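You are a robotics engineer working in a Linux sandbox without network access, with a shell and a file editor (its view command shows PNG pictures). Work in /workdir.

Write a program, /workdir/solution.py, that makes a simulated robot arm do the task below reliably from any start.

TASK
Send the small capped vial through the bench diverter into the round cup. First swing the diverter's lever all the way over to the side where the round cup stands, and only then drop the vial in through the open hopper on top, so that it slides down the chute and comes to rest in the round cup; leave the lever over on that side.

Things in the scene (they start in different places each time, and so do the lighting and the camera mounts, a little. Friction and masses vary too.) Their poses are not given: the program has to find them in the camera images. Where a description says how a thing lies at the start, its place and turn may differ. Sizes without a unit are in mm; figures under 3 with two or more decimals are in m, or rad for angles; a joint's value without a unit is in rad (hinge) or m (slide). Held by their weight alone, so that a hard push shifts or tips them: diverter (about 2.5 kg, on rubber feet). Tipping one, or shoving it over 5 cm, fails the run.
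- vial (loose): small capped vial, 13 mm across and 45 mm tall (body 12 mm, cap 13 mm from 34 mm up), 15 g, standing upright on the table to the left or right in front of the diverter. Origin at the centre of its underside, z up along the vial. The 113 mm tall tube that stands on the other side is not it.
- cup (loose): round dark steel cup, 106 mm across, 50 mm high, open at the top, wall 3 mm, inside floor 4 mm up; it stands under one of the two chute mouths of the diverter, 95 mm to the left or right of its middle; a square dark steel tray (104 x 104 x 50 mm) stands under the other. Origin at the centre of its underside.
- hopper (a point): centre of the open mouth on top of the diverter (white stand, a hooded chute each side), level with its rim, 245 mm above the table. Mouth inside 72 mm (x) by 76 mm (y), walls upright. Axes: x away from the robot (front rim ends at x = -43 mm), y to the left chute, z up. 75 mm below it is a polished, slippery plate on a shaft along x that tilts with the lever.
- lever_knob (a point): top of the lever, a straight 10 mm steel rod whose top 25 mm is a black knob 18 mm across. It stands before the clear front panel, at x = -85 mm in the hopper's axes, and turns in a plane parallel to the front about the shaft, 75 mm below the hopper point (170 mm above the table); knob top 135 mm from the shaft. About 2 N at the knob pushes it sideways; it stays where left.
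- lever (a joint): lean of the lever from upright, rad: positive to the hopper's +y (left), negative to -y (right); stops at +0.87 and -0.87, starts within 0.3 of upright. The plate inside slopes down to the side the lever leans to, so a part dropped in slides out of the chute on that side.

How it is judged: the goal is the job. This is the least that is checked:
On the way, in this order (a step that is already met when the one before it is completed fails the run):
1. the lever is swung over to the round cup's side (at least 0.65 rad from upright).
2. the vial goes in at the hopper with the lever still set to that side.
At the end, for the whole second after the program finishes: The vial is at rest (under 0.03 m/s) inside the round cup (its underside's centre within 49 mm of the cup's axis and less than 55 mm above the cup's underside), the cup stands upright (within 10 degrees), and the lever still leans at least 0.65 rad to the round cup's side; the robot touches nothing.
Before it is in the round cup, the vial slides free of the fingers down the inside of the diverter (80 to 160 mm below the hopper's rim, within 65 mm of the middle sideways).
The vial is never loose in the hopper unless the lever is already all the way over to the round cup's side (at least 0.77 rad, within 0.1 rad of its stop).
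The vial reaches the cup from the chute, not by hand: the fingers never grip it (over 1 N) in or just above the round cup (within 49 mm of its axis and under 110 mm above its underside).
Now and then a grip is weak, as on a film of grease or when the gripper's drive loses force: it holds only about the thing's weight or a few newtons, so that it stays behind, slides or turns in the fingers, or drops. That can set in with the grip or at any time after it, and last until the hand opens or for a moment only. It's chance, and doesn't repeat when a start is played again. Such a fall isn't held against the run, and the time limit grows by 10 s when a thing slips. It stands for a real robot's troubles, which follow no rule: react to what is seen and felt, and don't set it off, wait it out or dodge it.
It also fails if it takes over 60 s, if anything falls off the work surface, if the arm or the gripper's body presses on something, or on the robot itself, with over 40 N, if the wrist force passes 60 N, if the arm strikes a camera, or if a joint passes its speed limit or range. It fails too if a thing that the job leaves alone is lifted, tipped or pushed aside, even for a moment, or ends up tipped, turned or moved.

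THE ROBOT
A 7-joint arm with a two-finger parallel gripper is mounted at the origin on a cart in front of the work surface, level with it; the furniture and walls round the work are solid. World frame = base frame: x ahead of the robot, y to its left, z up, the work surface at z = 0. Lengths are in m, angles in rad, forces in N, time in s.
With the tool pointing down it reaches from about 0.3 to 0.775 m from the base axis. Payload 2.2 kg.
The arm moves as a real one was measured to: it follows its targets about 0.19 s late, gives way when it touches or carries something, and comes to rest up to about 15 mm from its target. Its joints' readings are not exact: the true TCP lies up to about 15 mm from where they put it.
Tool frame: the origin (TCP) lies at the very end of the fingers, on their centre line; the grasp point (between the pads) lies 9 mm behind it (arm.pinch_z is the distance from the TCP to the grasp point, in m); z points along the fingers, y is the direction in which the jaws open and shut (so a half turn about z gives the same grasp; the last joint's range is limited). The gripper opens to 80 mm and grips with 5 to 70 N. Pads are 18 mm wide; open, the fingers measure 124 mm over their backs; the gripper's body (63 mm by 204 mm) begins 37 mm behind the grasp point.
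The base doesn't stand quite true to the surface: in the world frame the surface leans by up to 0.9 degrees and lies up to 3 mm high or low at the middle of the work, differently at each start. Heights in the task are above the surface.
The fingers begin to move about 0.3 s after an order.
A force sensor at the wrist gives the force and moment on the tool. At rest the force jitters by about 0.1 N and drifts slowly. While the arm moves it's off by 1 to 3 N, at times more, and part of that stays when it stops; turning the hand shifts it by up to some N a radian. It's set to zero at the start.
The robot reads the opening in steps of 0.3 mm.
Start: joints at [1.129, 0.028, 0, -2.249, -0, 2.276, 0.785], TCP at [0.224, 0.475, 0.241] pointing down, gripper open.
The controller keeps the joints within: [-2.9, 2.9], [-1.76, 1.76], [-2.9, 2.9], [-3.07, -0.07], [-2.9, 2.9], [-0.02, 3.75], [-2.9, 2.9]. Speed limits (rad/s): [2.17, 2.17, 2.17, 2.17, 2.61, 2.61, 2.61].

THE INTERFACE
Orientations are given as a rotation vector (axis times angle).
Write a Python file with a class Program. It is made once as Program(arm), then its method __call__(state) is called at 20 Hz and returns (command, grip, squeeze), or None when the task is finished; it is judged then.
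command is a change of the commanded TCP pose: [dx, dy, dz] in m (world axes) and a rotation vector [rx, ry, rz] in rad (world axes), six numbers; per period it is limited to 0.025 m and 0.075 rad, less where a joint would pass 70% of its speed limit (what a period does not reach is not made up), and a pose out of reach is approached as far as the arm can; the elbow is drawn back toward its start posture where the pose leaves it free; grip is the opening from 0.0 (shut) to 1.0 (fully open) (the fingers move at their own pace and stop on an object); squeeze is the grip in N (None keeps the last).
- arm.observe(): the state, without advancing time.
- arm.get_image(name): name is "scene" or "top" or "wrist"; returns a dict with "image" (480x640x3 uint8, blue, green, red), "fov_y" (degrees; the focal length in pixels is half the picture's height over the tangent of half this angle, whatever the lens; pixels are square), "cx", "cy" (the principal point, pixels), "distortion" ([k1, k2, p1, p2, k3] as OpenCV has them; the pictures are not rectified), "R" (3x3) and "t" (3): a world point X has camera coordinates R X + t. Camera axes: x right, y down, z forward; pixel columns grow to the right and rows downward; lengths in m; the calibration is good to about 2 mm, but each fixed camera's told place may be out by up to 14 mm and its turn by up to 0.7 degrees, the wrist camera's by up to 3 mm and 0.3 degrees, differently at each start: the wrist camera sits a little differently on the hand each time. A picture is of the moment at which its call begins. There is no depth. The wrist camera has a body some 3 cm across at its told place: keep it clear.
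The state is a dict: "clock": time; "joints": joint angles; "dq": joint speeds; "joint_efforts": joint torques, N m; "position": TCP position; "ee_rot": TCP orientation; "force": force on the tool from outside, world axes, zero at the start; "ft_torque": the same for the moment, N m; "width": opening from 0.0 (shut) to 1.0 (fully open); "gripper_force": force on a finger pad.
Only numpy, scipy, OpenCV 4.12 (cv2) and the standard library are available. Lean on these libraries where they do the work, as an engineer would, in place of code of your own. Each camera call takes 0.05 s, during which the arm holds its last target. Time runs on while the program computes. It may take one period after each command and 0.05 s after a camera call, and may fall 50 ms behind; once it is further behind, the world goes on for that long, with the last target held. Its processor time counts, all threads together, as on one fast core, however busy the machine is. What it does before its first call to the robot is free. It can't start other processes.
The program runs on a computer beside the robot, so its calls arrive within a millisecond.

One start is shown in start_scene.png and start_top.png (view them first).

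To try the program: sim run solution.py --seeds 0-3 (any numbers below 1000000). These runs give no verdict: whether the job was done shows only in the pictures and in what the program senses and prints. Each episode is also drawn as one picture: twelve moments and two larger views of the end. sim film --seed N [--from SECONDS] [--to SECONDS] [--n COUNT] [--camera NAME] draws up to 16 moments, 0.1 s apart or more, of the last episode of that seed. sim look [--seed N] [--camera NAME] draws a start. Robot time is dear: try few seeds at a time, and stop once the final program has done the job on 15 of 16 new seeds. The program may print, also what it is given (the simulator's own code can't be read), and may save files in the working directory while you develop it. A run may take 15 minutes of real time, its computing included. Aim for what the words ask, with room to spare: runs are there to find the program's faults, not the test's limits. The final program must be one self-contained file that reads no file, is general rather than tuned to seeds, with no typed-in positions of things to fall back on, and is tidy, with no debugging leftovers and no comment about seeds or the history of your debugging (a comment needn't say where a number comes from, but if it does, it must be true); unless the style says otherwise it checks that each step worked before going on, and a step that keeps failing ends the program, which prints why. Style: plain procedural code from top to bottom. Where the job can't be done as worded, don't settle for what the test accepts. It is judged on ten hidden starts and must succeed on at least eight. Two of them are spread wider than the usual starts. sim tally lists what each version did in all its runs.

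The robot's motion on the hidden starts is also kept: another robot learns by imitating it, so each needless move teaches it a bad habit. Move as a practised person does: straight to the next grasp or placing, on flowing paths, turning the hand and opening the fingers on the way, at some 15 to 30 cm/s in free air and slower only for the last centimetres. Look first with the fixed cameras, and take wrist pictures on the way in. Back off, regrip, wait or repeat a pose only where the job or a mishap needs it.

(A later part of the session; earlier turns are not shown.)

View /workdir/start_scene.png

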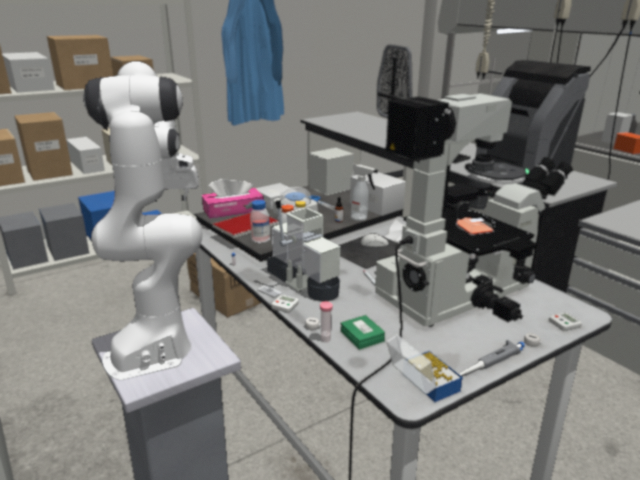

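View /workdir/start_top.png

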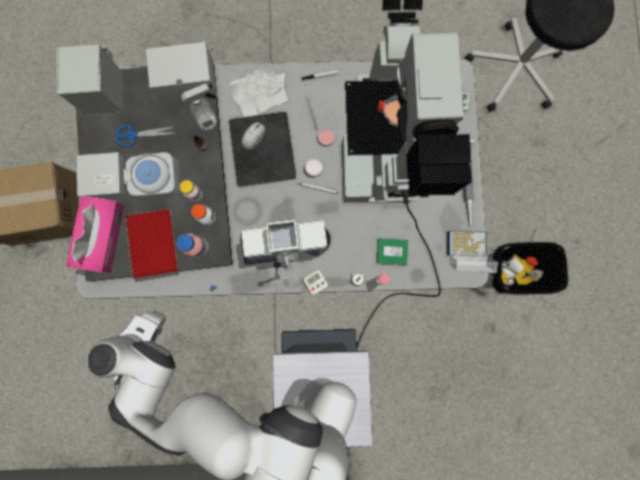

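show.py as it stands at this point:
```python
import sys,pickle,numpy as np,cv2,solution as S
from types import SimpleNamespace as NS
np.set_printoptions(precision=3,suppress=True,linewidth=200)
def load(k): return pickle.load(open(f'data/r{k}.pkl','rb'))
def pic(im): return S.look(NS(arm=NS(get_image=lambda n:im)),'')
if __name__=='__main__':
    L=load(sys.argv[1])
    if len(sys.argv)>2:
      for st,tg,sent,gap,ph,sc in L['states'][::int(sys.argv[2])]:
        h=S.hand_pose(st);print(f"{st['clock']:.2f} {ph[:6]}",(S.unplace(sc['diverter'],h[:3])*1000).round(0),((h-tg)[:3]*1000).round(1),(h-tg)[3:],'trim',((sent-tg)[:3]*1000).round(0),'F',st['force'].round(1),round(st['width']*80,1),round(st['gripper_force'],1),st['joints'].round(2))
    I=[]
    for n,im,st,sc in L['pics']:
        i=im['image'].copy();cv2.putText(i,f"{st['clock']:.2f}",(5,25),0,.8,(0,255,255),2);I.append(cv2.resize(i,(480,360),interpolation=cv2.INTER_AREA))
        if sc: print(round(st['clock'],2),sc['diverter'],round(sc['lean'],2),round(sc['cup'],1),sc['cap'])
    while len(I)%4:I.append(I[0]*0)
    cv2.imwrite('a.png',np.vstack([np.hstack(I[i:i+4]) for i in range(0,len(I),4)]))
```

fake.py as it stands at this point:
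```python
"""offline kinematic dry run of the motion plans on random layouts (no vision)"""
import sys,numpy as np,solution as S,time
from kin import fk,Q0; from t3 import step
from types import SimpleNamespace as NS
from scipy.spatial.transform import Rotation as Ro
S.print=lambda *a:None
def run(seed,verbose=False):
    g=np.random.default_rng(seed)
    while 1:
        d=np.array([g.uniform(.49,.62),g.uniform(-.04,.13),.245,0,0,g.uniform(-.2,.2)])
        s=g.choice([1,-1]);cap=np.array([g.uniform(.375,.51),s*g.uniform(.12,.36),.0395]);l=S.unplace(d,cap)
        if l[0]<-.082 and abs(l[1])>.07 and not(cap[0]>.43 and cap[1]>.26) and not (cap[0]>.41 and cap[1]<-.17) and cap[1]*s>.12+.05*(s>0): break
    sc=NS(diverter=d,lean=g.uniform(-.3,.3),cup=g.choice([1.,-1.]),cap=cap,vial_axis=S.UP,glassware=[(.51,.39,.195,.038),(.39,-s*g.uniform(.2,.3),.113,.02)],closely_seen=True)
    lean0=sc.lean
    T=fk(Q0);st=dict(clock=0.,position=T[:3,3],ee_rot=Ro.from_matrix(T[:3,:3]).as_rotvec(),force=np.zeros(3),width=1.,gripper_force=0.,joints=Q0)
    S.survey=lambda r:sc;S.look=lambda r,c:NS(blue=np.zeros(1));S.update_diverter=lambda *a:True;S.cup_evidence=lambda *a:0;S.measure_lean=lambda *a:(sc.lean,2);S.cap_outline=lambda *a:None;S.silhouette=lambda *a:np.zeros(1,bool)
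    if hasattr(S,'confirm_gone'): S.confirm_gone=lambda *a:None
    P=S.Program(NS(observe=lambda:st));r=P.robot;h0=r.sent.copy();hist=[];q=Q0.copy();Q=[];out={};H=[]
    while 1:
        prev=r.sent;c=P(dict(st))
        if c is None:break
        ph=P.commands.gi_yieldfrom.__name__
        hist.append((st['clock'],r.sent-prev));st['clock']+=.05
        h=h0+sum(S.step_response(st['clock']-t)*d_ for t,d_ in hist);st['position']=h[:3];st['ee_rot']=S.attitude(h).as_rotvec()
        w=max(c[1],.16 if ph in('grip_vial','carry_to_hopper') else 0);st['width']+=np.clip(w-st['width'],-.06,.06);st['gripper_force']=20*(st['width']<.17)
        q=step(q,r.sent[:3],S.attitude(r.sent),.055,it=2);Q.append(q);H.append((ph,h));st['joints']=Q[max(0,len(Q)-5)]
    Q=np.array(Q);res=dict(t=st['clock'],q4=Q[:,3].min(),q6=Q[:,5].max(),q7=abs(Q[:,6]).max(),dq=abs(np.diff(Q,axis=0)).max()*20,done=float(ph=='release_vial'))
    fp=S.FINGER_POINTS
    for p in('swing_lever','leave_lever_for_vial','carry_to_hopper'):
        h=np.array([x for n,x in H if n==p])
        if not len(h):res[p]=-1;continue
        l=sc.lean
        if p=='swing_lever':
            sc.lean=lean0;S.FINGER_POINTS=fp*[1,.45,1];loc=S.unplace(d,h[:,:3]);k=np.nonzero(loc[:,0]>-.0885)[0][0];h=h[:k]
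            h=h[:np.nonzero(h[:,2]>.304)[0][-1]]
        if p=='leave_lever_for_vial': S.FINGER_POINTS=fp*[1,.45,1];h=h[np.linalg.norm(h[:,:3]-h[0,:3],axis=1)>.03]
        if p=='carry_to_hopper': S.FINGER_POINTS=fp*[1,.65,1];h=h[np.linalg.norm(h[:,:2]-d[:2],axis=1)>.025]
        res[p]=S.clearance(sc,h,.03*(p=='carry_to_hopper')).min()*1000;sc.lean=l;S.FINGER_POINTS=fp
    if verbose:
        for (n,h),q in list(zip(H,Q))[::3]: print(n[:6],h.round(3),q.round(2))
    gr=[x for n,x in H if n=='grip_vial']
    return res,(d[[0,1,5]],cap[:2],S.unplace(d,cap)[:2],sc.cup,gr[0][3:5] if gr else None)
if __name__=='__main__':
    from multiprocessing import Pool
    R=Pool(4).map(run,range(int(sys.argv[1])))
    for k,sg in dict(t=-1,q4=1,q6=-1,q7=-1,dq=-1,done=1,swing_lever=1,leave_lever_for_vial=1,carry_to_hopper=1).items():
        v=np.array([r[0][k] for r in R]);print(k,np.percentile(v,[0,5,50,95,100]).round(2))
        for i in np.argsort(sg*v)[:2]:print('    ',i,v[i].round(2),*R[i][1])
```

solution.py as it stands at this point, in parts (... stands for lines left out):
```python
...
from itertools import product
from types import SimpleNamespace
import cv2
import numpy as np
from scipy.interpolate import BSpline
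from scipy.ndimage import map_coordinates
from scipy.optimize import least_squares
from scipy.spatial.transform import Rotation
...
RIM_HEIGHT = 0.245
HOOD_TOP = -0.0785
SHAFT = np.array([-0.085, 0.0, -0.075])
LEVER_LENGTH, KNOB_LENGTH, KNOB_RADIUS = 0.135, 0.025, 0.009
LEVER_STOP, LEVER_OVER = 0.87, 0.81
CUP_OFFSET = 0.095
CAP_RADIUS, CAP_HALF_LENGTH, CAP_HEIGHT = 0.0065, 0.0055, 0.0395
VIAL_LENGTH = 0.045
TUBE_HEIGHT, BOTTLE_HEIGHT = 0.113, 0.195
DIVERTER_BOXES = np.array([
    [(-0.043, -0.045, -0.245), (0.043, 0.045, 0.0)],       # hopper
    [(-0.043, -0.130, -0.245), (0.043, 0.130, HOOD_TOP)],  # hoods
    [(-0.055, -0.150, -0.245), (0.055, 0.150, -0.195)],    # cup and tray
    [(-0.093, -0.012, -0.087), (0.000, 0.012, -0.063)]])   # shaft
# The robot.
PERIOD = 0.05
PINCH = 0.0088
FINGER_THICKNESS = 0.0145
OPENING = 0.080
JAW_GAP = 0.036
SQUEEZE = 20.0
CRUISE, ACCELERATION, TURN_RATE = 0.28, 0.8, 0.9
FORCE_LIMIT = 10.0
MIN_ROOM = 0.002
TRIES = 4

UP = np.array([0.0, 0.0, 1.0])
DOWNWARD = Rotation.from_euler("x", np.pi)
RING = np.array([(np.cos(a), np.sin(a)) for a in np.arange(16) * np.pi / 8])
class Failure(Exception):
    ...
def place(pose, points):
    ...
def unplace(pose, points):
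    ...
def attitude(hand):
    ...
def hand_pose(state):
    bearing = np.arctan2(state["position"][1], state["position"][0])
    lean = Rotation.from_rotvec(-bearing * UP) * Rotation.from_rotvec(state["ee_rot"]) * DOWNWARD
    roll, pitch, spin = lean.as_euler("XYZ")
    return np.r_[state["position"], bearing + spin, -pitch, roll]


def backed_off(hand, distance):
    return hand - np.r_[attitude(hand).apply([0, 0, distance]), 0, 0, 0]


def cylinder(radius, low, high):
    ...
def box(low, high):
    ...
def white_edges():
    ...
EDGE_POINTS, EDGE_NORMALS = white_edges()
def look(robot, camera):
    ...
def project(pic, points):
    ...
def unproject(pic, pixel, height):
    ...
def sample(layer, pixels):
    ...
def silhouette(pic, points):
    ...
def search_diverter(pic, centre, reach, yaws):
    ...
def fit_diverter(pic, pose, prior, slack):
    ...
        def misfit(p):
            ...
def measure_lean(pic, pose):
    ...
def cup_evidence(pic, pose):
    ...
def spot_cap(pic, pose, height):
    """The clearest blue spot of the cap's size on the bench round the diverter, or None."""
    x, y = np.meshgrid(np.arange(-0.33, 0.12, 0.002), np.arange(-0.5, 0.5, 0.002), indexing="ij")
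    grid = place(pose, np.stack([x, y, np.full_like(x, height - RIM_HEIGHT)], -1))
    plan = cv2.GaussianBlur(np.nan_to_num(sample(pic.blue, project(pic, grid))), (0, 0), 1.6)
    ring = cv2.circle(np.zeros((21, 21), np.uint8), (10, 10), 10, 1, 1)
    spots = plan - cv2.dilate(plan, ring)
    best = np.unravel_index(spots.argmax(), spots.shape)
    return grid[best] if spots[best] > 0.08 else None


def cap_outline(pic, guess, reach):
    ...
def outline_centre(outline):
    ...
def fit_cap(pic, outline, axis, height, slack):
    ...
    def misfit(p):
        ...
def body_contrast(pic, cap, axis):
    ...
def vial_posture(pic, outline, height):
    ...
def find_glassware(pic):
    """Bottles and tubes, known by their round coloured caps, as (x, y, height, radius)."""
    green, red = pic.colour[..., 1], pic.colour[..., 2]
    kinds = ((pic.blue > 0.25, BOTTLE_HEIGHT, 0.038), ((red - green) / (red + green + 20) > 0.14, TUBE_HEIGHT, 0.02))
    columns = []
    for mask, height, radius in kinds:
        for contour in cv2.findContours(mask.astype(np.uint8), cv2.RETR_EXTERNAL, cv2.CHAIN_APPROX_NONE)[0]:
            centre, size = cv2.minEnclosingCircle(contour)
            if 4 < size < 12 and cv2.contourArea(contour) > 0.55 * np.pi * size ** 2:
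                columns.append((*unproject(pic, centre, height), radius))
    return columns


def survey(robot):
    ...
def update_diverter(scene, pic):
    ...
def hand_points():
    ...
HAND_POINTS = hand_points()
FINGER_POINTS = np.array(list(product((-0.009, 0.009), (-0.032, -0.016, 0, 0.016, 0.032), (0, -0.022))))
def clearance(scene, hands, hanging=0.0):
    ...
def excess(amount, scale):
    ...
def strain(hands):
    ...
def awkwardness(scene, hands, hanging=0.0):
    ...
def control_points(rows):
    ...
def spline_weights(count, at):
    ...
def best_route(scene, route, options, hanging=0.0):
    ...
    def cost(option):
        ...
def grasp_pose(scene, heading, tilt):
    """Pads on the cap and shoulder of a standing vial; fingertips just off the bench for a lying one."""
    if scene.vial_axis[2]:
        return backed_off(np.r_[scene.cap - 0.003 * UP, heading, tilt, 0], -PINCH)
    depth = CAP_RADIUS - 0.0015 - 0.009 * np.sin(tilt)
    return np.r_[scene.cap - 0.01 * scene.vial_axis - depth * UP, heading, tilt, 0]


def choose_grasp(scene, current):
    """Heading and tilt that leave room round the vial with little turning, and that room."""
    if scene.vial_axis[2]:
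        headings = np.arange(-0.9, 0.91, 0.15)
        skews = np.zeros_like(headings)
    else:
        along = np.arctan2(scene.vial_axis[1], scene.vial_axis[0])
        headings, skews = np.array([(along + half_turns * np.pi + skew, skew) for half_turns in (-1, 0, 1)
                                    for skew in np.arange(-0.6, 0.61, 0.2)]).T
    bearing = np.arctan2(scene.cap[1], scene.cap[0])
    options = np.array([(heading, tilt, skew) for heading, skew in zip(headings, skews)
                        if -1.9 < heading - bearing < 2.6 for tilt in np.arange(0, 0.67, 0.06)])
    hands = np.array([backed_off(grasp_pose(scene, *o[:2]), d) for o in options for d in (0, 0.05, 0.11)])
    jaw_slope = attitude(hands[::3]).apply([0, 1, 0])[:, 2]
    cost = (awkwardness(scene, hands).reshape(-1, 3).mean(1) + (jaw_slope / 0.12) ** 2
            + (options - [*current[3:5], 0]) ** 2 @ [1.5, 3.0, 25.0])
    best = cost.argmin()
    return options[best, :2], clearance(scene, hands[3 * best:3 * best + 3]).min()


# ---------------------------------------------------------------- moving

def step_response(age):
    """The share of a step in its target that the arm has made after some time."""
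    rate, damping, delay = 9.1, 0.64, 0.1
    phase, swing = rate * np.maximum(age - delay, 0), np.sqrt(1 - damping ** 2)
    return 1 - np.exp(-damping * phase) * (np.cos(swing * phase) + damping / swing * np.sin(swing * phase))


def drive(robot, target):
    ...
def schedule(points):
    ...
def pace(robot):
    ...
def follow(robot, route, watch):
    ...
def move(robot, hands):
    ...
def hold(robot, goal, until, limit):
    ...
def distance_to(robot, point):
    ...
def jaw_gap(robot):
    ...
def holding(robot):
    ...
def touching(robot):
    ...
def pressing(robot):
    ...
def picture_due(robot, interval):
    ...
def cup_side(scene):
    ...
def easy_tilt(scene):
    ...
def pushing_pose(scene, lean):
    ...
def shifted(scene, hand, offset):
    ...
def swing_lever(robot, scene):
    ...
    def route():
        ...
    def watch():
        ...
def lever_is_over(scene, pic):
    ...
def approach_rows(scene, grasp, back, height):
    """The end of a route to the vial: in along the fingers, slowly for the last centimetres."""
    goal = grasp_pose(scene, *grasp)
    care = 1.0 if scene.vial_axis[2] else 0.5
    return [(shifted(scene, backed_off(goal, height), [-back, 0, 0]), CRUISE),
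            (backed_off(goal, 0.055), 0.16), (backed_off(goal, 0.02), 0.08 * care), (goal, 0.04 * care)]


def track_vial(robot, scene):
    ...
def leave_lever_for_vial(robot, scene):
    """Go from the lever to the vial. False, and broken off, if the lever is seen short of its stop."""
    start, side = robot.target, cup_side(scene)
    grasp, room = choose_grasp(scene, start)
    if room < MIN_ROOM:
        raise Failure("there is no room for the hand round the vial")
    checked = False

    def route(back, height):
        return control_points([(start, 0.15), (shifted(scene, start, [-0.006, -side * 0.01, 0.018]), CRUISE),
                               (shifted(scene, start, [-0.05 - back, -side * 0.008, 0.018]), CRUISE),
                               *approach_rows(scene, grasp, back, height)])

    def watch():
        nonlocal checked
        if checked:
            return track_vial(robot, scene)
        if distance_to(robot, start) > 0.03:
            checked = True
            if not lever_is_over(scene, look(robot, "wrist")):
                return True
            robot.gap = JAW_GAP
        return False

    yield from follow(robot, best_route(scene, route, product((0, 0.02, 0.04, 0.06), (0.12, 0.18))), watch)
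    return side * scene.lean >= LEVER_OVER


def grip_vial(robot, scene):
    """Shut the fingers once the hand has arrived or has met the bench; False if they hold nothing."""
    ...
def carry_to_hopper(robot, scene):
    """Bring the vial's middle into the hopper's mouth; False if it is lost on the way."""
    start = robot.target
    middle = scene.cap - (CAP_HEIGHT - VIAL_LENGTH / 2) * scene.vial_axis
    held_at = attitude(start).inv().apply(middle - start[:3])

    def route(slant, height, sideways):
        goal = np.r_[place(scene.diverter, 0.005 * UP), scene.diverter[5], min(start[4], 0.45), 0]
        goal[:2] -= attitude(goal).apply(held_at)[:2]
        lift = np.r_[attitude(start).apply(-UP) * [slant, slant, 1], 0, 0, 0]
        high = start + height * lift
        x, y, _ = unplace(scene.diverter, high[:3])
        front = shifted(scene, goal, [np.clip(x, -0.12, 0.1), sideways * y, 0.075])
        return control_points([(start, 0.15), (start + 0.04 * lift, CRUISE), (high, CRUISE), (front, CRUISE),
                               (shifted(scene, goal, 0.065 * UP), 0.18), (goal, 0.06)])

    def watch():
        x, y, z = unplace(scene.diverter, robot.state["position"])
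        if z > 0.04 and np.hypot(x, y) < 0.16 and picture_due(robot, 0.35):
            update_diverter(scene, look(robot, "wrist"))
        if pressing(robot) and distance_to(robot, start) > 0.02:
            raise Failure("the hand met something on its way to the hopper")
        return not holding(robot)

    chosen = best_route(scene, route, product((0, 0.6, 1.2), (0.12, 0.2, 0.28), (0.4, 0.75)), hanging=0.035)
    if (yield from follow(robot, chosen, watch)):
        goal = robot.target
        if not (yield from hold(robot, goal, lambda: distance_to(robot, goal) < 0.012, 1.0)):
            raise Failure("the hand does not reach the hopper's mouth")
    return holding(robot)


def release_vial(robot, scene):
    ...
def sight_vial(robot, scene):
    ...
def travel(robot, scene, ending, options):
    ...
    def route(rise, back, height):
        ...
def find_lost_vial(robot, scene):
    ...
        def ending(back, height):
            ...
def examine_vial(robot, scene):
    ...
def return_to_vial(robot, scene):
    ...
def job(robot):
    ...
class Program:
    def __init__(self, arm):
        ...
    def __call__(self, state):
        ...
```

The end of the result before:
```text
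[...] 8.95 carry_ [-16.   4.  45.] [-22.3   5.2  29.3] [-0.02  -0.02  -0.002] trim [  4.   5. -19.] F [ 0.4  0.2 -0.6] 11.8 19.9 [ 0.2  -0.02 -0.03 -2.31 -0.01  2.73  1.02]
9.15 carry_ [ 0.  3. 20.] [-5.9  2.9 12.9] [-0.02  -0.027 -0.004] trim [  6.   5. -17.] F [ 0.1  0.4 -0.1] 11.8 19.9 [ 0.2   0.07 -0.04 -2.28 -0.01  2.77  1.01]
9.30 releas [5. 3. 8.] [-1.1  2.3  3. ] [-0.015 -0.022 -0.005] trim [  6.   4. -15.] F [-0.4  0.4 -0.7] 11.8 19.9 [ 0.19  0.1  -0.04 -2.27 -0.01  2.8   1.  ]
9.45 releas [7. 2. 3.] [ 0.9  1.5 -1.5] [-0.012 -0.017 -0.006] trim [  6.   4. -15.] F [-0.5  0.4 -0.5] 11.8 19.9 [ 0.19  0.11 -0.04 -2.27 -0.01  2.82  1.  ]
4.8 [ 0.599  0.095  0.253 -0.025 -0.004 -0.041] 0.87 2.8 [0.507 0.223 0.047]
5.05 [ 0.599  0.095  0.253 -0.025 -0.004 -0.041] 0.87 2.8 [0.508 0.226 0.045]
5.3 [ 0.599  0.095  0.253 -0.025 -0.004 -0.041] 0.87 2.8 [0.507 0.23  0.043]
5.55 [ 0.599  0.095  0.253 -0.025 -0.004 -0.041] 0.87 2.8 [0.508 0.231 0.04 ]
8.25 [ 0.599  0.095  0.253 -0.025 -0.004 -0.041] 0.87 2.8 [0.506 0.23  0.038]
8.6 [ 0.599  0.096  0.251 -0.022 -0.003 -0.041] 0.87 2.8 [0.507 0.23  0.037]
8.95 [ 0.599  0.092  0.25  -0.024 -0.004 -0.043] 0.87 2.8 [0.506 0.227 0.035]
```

```bash
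cd /workdir; mkdir -p tops; time (for s in $(seq 100 219); do f=$(sim look --seed $s --camera top | awk '{print $2}'); mv $f tops/$s.png; done); cat > t9.py <<'E'
from show import *
import glob
d=pickle.load(open('data/start0.pkl','rb'));rows=[];V=[]
for f in sorted(glob.glob('tops/*.png')):
    c=dict(d['top']);c['image']=cv2.imread(f);r=NS(arm=NS(get_image=lambda n:c))
    try: sc=S.survey(r)
    except S.Failure as e: print(f,e);continue
    p=pic(c);share=S.fit_diverter(p,sc.diverter,sc.diverter,[.1,.1,.001,.001,.001,1])[1];l0=sc.lean
    b=[g for g in sc.glassware if g[2]>.15 and g[0]<.62 and abs(g[1])<.5];t=[g for g in sc.glassware if g[2]<.15 and g[0]<.47 and abs(g[1])<.45]
    sc.lean=.87*S.cup_side(sc);g,room=S.choose_grasp(sc,np.array([0,0,0,sc.diverter[5],S.easy_tilt(sc),0]))
    rows.append((room,f,S.unplace(sc.diverter,sc.cap)[:2],sc.cap[:2],g,round(sc.cup,2),round(share,2),round(l0,2),len(b),len(t)));V.append([*sc.diverter[[0,1,5]],*sc.cap[:2],share,abs(sc.cup),len(b),len(t)])
for r in sorted(rows,key=lambda r:r[0])[:12]:print(round(r[0],3),*r[1:])
print(np.percentile(V,[0,2,10,50,90,100],axis=0));print([(r[1],r[5]) for r in rows if abs(r[5])<.15],[(r[1],r[8:]) for r in rows if r[8:]!=(1,1)])
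E
python3 t9.py
```

```text
0.0 tops/100.png [-0.084  0.154] [0.533 0.278] [0.3  0.66] 0.43 0.84 -0.11 1 1
0.0 tops/179.png [-0.09   0.106] [0.497 0.229] [0.   0.54] -0.64 0.8 0.1 1 1
0.0 tops/212.png [-0.06  -0.168] [ 0.511 -0.153] [0.   0.54] -0.64 0.73 -0.09 1 1
0.002 tops/124.png [-0.086  0.138] [0.496 0.232] [0.45 0.6 ] 0.74 0.84 0.06 1 1
0.007 tops/210.png [-0.096 -0.132] [ 0.456 -0.122] [-0.3   0.48] -0.6 0.74 0.21 1 1
0.009 tops/192.png [-0.116  0.114] [0.434 0.211] [0.3  0.48] 0.62 0.98 0.29 1 1
0.014 tops/123.png [-0.112  0.146] [0.441 0.274] [0.15 0.12] -0.45 0.99 0.22 1 1
0.016 tops/218.png [-0.096  0.168] [0.461 0.245] [0.15 0.12] -0.53 0.9 0.01 1 1
0.017 tops/213.png [-0.12  0.12] [0.48  0.195] [0.3  0.48] 0.24 0.87 -0.06 1 1
0.018 tops/174.png [-0.078  0.19 ] [0.424 0.237] [-0.3  0. ] -0.31 0.88 0.26 1 1
0.019 tops/136.png [-0.114  0.186] [0.431 0.27 ] [0.   0.24] 0.23 0.68 -0.01 1 0
0.019 tops/188.png [-0.128 -0.084] [ 0.45  -0.084] [-0.3   0.42] -0.64 0.97 0.17 1 1
[[ 0.498 -0.013 -0.155  0.362 -0.345  0.65   0.079  1.     0.   ]
 [ 0.506 -0.013 -0.148  0.37  -0.316  0.653  0.187  1.     0.   ]
 [ 0.528  0.01  -0.121  0.388 -0.288  0.723  0.281  1.     0.   ]
 [ 0.566  0.087 -0.001  0.416  0.153  0.846  0.523  1.     1.   ]
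 [ 0.605  0.127  0.103  0.477  0.316  0.968  0.783  1.     1.   ]
 [ 0.655  0.146  0.155  0.533  0.458  1.     0.94   1.     1.   ]]
[('tops/219.png', 0.08)] [('tops/103.png', (1, 0)), ('tops/114.png', (1, 0)), ('tops/115.png', (1, 0)), ('tops/116.png', (1, 0)), ('tops/120.png', (1, 0)), ('tops/125.png', (1, 0)), ('tops/136.png', (1, 0)), ('tops/137.png', (1, 0)), ('tops/150.png', (1, 0)), ('tops/155.png', (1, 0)), ('tops/160.png', (1, 0)), ('tops/169.png', (1, 0)), ('tops/171.png', (1, 0)), ('tops/185.png', (1, 0)), ('tops/193.png', (1, 0)), ('tops/196.png', (1, 0)), ('tops/200.png', (1, 0)), ('tops/201.png', (1, 0)), ('tops/219.png', (1, 0))]

real	8m50.405s
user	0m6.092s
sys	0m1.780s
```

```bash
cd /workdir; cat > t10.py <<'E'
from show import *
import glob
d=pickle.load(open('data/start0.pkl','rb'));o=[]
for f in sorted(glob.glob('tops/*.png')):
    c=dict(d['top']);c['image']=cv2.imread(f);r=NS(arm=NS(get_image=lambda n:c));sc=S.survey(r)
    if int(f[5:8]) in (100,179,212,124,210,219,103,114,136) or sc.cap[1]>.4:
        p=pic(c);im=c['image'].copy();cv2.circle(im,tuple(S.project(p,sc.cap).astype(int)),7,(0,255,0))
        im=cv2.resize(im[170:310,150:430],None,fx=2.2,fy=2.2,interpolation=2);cv2.putText(im,f'{f[5:8]} {sc.cup:.2f}',(5,25),0,.7,(0,255,255),2);o.append(im)
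while len(o)%3:o.append(o[0]*0)
cv2.imwrite('a.png',np.vstack([np.hstack(o[i:i+3]) for i in range(0,len(o),3)]))
E
python3 t10.py
```

View /workdir/a.png

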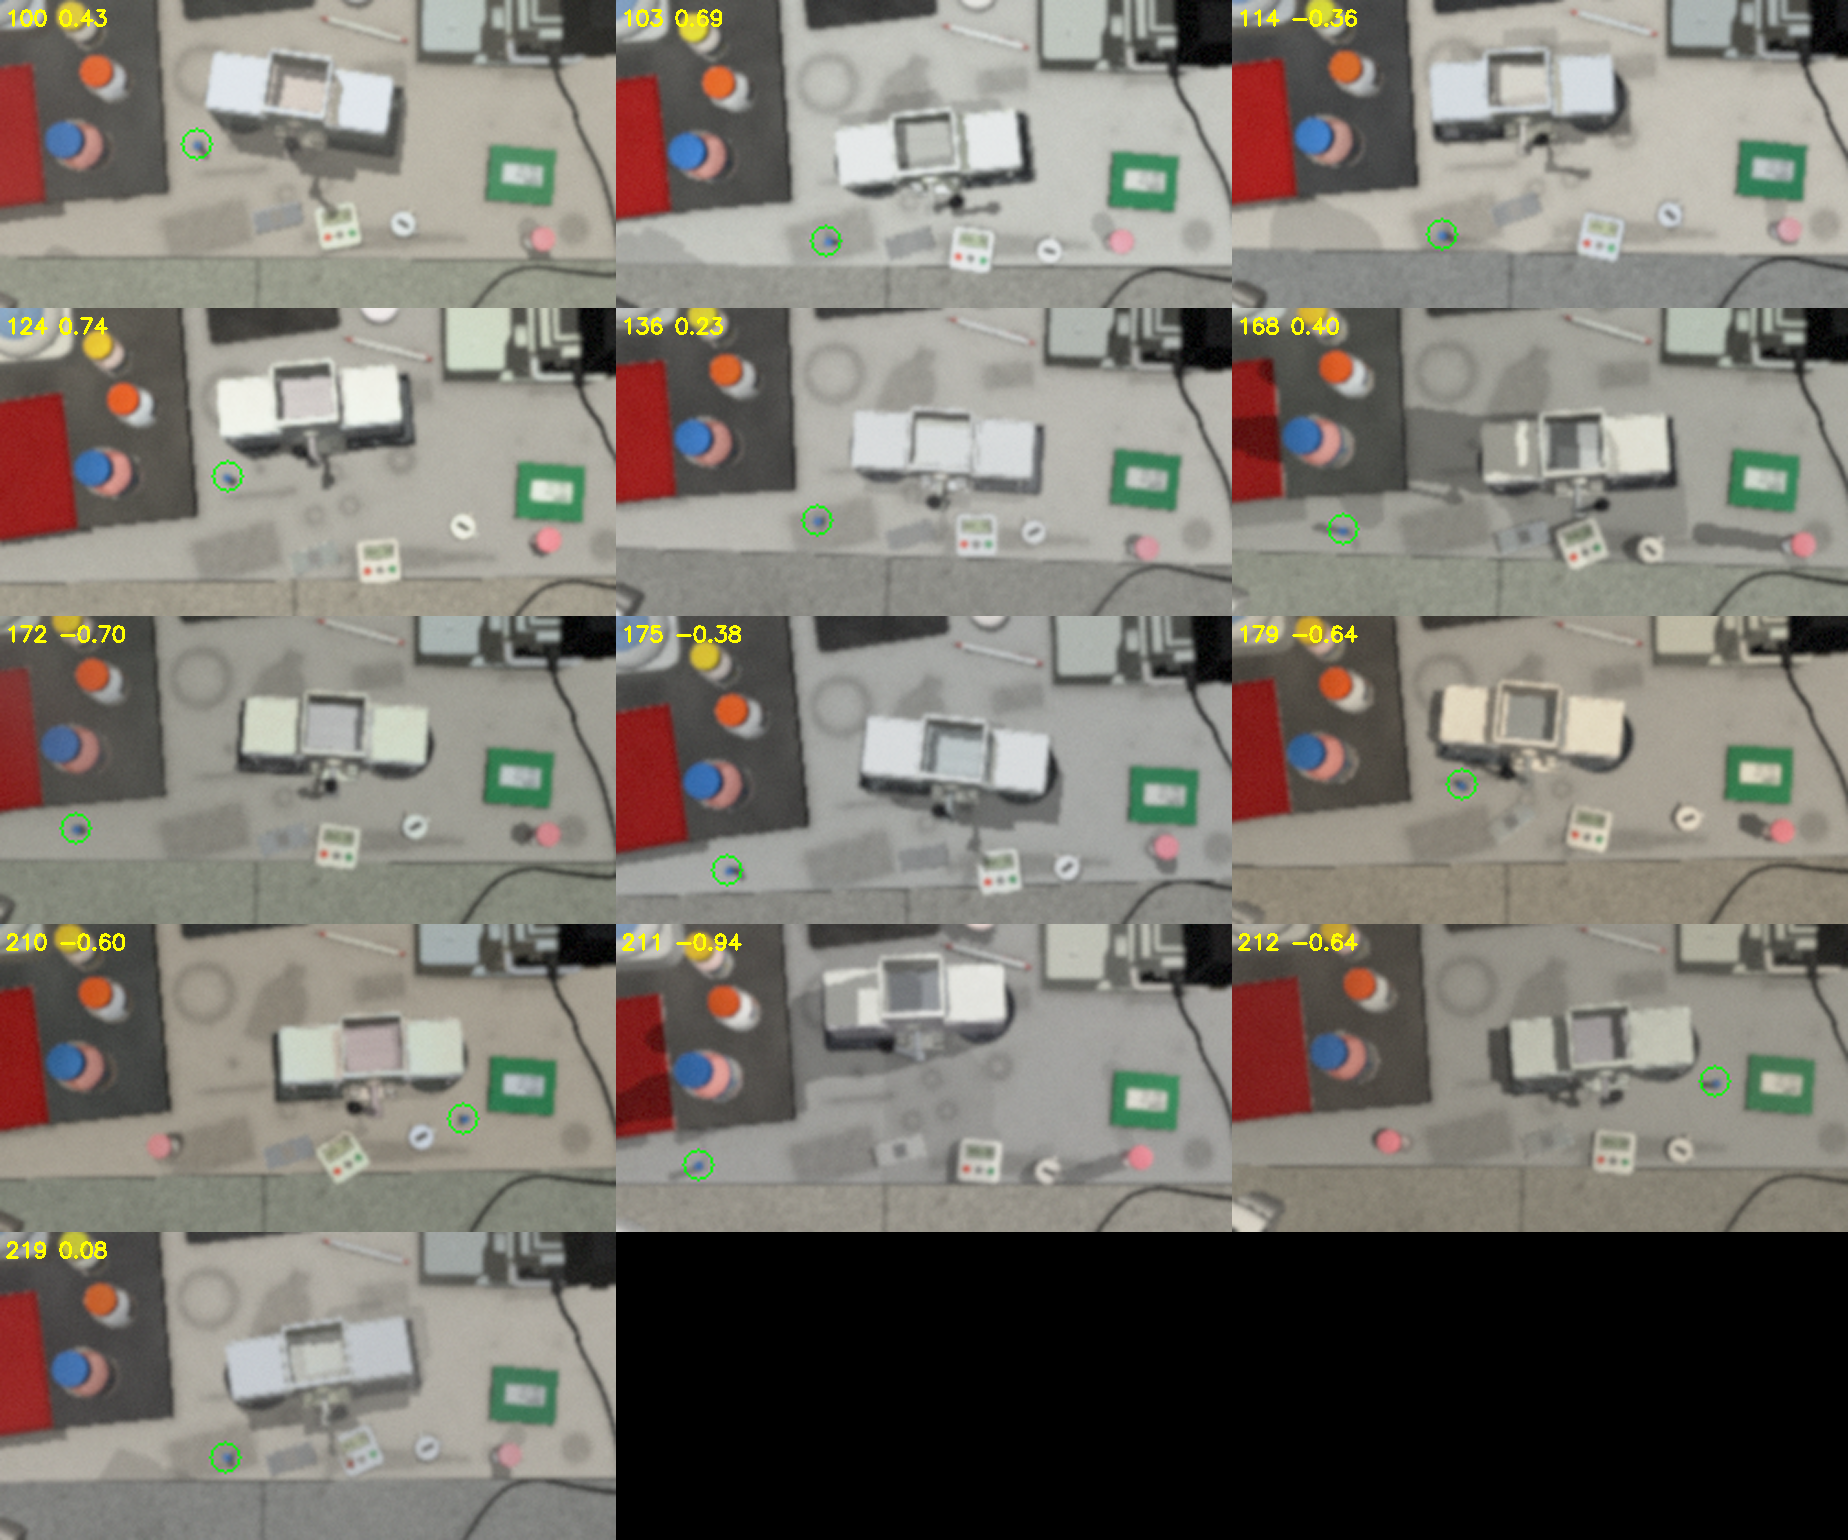

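```bash
cd /workdir; python3 - <<'E'
s=open('solution.py').read()
def rep(a,b,new):
    global s
    i=s.index(a);j=s.index(b,i) if b else len(s);s=s[:i]+new+s[j:]
def sub(a,b):
    global s
    assert a in s,a; s=s.replace(a,b)
sub("bearing + spin, -pitch, roll]","bearing + (spin + 2.3) % (2 * np.pi) - 2.3, -pitch, roll]")
sub("0.28, 0.8, 0.9","0.28, 0.8, 1.1")
sub("np.arange(-0.5, 0.5, 0.002)","np.arange(-0.56, 0.56, 0.002)")
rep("def choose_grasp","# -----",'''def choose_grasp(scene, current):
    """Heading and tilt that leave room round the vial with little turning, and that room.

    Close to the diverter this can mean a half turn, which puts the camera behind the hand.
    """
    if scene.vial_axis[2]:
        along, skews, skew_cost = 0.0, np.arange(-0.9, 0.91, 0.15), 0.0
    else:
        along, skews, skew_cost = np.arctan2(*scene.vial_axis[1::-1]), np.arange(-0.6, 0.61, 0.2), 25.0
    bearing = np.arctan2(scene.cap[1], scene.cap[0])
    headings = [(along + half_turns * np.pi + skew, skew) for half_turns in (-1, 0, 1, 2) for skew in skews]
    options = np.array([(heading, tilt, skew) for heading, skew in headings
                        if -1.9 < heading - bearing < 3.5 for tilt in np.arange(0, 0.61, 0.06)])
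    goals = np.array([grasp_pose(scene, heading, tilt) for heading, tilt, _ in options])
    stages = [backed_off(goals, distance) for distance in (0, 0.05, 0.11)]
    jaw_slope = attitude(goals).apply([0, 1, 0])[:, 2]
    turning = np.minimum((options[:, :2] - current[3:5]) ** 2 @ [1.5, 3.0], 7.0)
    cost = (np.mean([awkwardness(scene, hands) for hands in stages], axis=0)
            + (jaw_slope / 0.12) ** 2 + turning + skew_cost * options[:, 2] ** 2)
    best = cost.argmin()
    return options[best, :2], clearance(scene, np.array([hands[best] for hands in stages])).min()


''')
sub('''    return hand - np.r_[attitude(hand).apply([0, 0, distance]), 0, 0, 0]''','''    """Hand poses drawn back along the fingers."""
    return hand - attitude(hand).apply([0, 0, distance]) @ np.eye(3, 6)''')
sub('''    return [(shifted(scene, backed_off(goal, height), [-back, 0, 0]), CRUISE),
''','''    return [(shifted(scene, backed_off(goal, height), [-back, 0, 0]), CRUISE),
            (shifted(scene, backed_off(goal, 0.03 + height / 2), [-back / 2, 0, 0]), CRUISE),
''')
rep("    def route(back, height):\n        return control_points([(start, 0.15)","    def watch",'''    def route(back, height):
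        away = shifted(scene, start, [-0.05 - back, -side * 0.008, max(0.018, height - 0.22)])
        return control_points([(start, 0.15), (shifted(scene, start, [-0.006, -side * 0.01, 0.018]), CRUISE),
                               (away, CRUISE), *approach_rows(scene, grasp, back, height)])

''')
sub("product((0, 0.02, 0.04, 0.06), (0.12, 0.18))","product((0, 0.025, 0.05), (0.12, 0.18, 0.28))")
sub('''        goal = np.r_[place(scene.diverter, 0.005 * UP), scene.diverter[5], min(start[4], 0.45), 0]
''','''        goal = np.r_[place(scene.diverter, 0.005 * UP), heading, tilt, 0]
''')
sub('''    held_at = attitude(start).inv().apply(middle - start[:3])
''','''    held_at = attitude(start).inv().apply(middle - start[:3])
    turned_round = start[3] > np.pi / 2
    heading = scene.diverter[5] + np.pi * turned_round
    tilt = min(start[4], 0.1 if turned_round else 0.45)
''')
rep("    green, red = pic.colour","    columns = []",'''    green, red = pic.colour[..., 1], pic.colour[..., 2]
    pink = (red - green) / (red + green + 20)
    kinds = ((pic.blue > 0.25, BOTTLE_HEIGHT, 0.038), (pink - np.median(pink) > 0.085, TUBE_HEIGHT, 0.02))
''')
open('solution.py','w').write(s)
E
export OMP_NUM_THREADS=1 OPENBLAS_NUM_THREADS=1; python3 t9.py; python3 - <<'E'
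import re
f=open('/workdir/fake.py').read()
f=f.replace("l[0]<-.082 and abs(l[1])>.07 and not(cap[0]>.43 and cap[1]>.26)","np.hypot(max(-l[0]-.052,0),max(abs(l[1])-.147,0))>.032 and l[0]<-.055 and abs(l[1])>.08 and not(cap[0]>.42 and cap[1]>.26)").replace("g.uniform(.12,.36)","g.uniform(.08,.36+.1*(s>0))").replace("cap[1]*s>.12+.05*(s>0)","cap[1]*s>.08+.09*(s>0)").replace("(.49,.62)","(.49,.65)").replace("[:2]:print","[:3]:print")
open('/workdir/fake.py','w').write(f)
E
python3 fake.py 300
```

```text
0.0 tops/212.png [-0.06  -0.168] [ 0.511 -0.153] [0.   0.54] -0.64 0.73 -0.09 1 1
0.007 tops/100.png [-0.084  0.154] [0.533 0.278] [2.242 0.12 ] 0.43 0.84 -0.11 1 1
0.009 tops/192.png [-0.116  0.114] [0.434 0.211] [0.3  0.48] 0.62 0.98 0.29 1 1
0.012 tops/179.png [-0.09   0.106] [0.497 0.229] [2.692 0.24 ] -0.64 0.8 0.1 1 1
0.014 tops/123.png [-0.112  0.146] [0.441 0.274] [0.15 0.12] -0.45 0.99 0.22 1 1
0.016 tops/218.png [-0.096  0.168] [0.461 0.245] [0.15 0.12] -0.53 0.9 0.01 1 1
0.016 tops/124.png [-0.086  0.138] [0.496 0.232] [3.142 0.42 ] 0.74 0.84 0.06 1 1
0.017 tops/213.png [-0.12  0.12] [0.48  0.195] [0.3  0.48] 0.24 0.87 -0.06 1 1
0.018 tops/174.png [-0.078  0.19 ] [0.424 0.237] [-0.3  0. ] -0.31 0.88 0.26 1 1
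0.018 tops/210.png [-0.096 -0.132] [ 0.456 -0.122] [3.142 0.42 ] -0.6 0.74 0.21 1 1
0.019 tops/136.png [-0.114  0.186] [0.431 0.27 ] [0.   0.24] 0.23 0.68 -0.01 1 1
0.019 tops/188.png [-0.128 -0.084] [ 0.45  -0.084] [-0.3   0.42] -0.64 0.97 0.17 1 1
[[ 0.498 -0.013 -0.155  0.362 -0.345  0.65   0.079  1.     1.   ]
 [ 0.506 -0.013 -0.148  0.37  -0.316  0.653  0.187  1.     1.   ]
 [ 0.528  0.01  -0.121  0.388 -0.288  0.723  0.281  1.     1.   ]
 [ 0.566  0.087 -0.001  0.416  0.153  0.846  0.523  1.     1.   ]
 [ 0.605  0.127  0.103  0.477  0.316  0.968  0.783  1.     1.   ]
 [ 0.655  0.146  0.155  0.533  0.458  1.     0.94   1.     1.   ]]
[('tops/219.png', 0.08)] []
t [ 9.35  9.65 10.6  12.1  15.75]
     230 15.75 [0.521  0.0096 0.1729] [ 0.4415 -0.1127] [-0.0994 -0.1067] 1.0 [3.1416 0.42  ]
     297 15.4 [ 0.5019  0.0068 -0.0799] [ 0.3942 -0.0881] [-0.0998 -0.1033] 1.0 [3.1416 0.3   ]
     263 14.9 [ 0.544  -0.0199 -0.1697] [ 0.4186 -0.1239] [-0.106  -0.1237] -1.0 [2.9916 0.36  ]
q4 [-3.01 -2.97 -2.71 -2.58 -2.5 ]
     29 -3.01 [0.498  0.0461 0.0077] [ 0.3924 -0.0858] [-0.1066 -0.1311] 1.0 [-0.3  0.3]
     25 -3.01 [ 0.5157 -0.0399 -0.1134] [ 0.3753 -0.1341] [-0.1289 -0.1094] 1.0 [-0.15  0.3 ]
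     266 -3.01 [0.5229 0.0383 0.1651] [0.4202 0.2095] [-0.0731  0.1857] 1.0 [0.15 0.42]
q6 [2.61 2.81 2.92 3.55 4.42]
     190 4.42 [ 0.5883 -0.0197  0.0979] [ 0.5092 -0.1417] [-0.0907 -0.1136] 1.0 [3.1415 0.48  ]
     263 4.29 [ 0.544  -0.0199 -0.1697] [ 0.4186 -0.1239] [-0.106  -0.1237] -1.0 [2.9916 0.36  ]
     230 4.25 [0.521  0.0096 0.1729] [ 0.4415 -0.1127] [-0.0994 -0.1067] 1.0 [3.1416 0.42  ]
q7 [0.79 0.86 1.13 1.88 3.12]
     96 3.12 [0.5151 0.0549 0.0646] [ 0.4362 -0.0833] [-0.0877 -0.1328] -1.0 [3.2916 0.36  ]
     107 2.92 [0.5739 0.0011 0.0888] [ 0.4942 -0.1106] [-0.0893 -0.1041] -1.0 [3.1416 0.48  ]
     94 2.5 [0.5283 0.0941 0.0888] [0.4195 0.1796] [-0.1009  0.0948] 1.0 [3.2916 0.42  ]
dq [ 0.6   0.72  0.83  2.47 10.29]
     230 10.29 [0.521  0.0096 0.1729] [ 0.4415 -0.1127] [-0.0994 -0.1067] 1.0 [3.1416 0.42  ]
     161 9.83 [ 0.5121  0.0635 -0.0229] [0.427  0.2229] [-0.0887  0.1574] 1.0 [3.1416 0.42  ]
     94 9.7 [0.5283 0.0941 0.0888] [0.4195 0.1796] [-0.1009  0.0948] 1.0 [3.2916 0.42  ]
done [1. 1. 1. 1. 1.]
     0 1.0 [ 0.5766  0.011  -0.0309] [ 0.3788 -0.1148] [-0.1938 -0.1318] -1.0 [-0.3  0. ]
     1 1.0 [0.6224 0.0296 0.0198] [ 0.3787 -0.291 ] [-0.25   -0.3157] -1.0 [0. 0.]
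     2 1.0 [0.6023 0.0376 0.1591] [0.4877 0.2263] [-0.0832  0.2045] -1.0 [0.   0.12]
swing_lever [21.62 22.67 26.16 31.64 33.05]
     55 21.62 [0.5362 0.1098 0.0937] [ 0.3899 -0.2883] [-0.1829 -0.3826] -1.0 [0.15 0.  ]
     41 22.01 [ 0.6427  0.0905 -0.1496] [0.4896 0.2129] [-0.1696  0.0982] -1.0 [-0.15  0.06]
     76 22.1 [0.619  0.1275 0.073 ] [ 0.3855 -0.1665] [-0.2543 -0.2762] -1.0 [0. 0.]
leave_lever_for_vial [ 1.87 12.95 29.26 33.91 35.27]
     222 1.87 [0.5504 0.0796 0.0889] [ 0.4959 -0.1024] [-0.0704 -0.1765] -1.0 [0.3  0.06]
     230 6.38 [0.521  0.0096 0.1729] [ 0.4415 -0.1127] [-0.0994 -0.1067] 1.0 [3.1416 0.42  ]
     70 6.53 [ 0.5509  0.083  -0.0711] [0.4749 0.2541] [-0.0879  0.1652] -1.0 [0.15 0.54]
carry_to_hopper [ 5.41 13.1  27.99 36.56 39.52]
     222 5.41 [0.5504 0.0796 0.0889] [ 0.4959 -0.1024] [-0.0704 -0.1765] -1.0 [0.3  0.06]
     70 6.66 [ 0.5509  0.083  -0.0711] [0.4749 0.2541] [-0.0879  0.1652] -1.0 [0.15 0.54]
     101 7.23 [0.641  0.0211 0.1139] [0.4147 0.4306] [-0.1782  0.4326] -1.0 [0.6  0.54]
```

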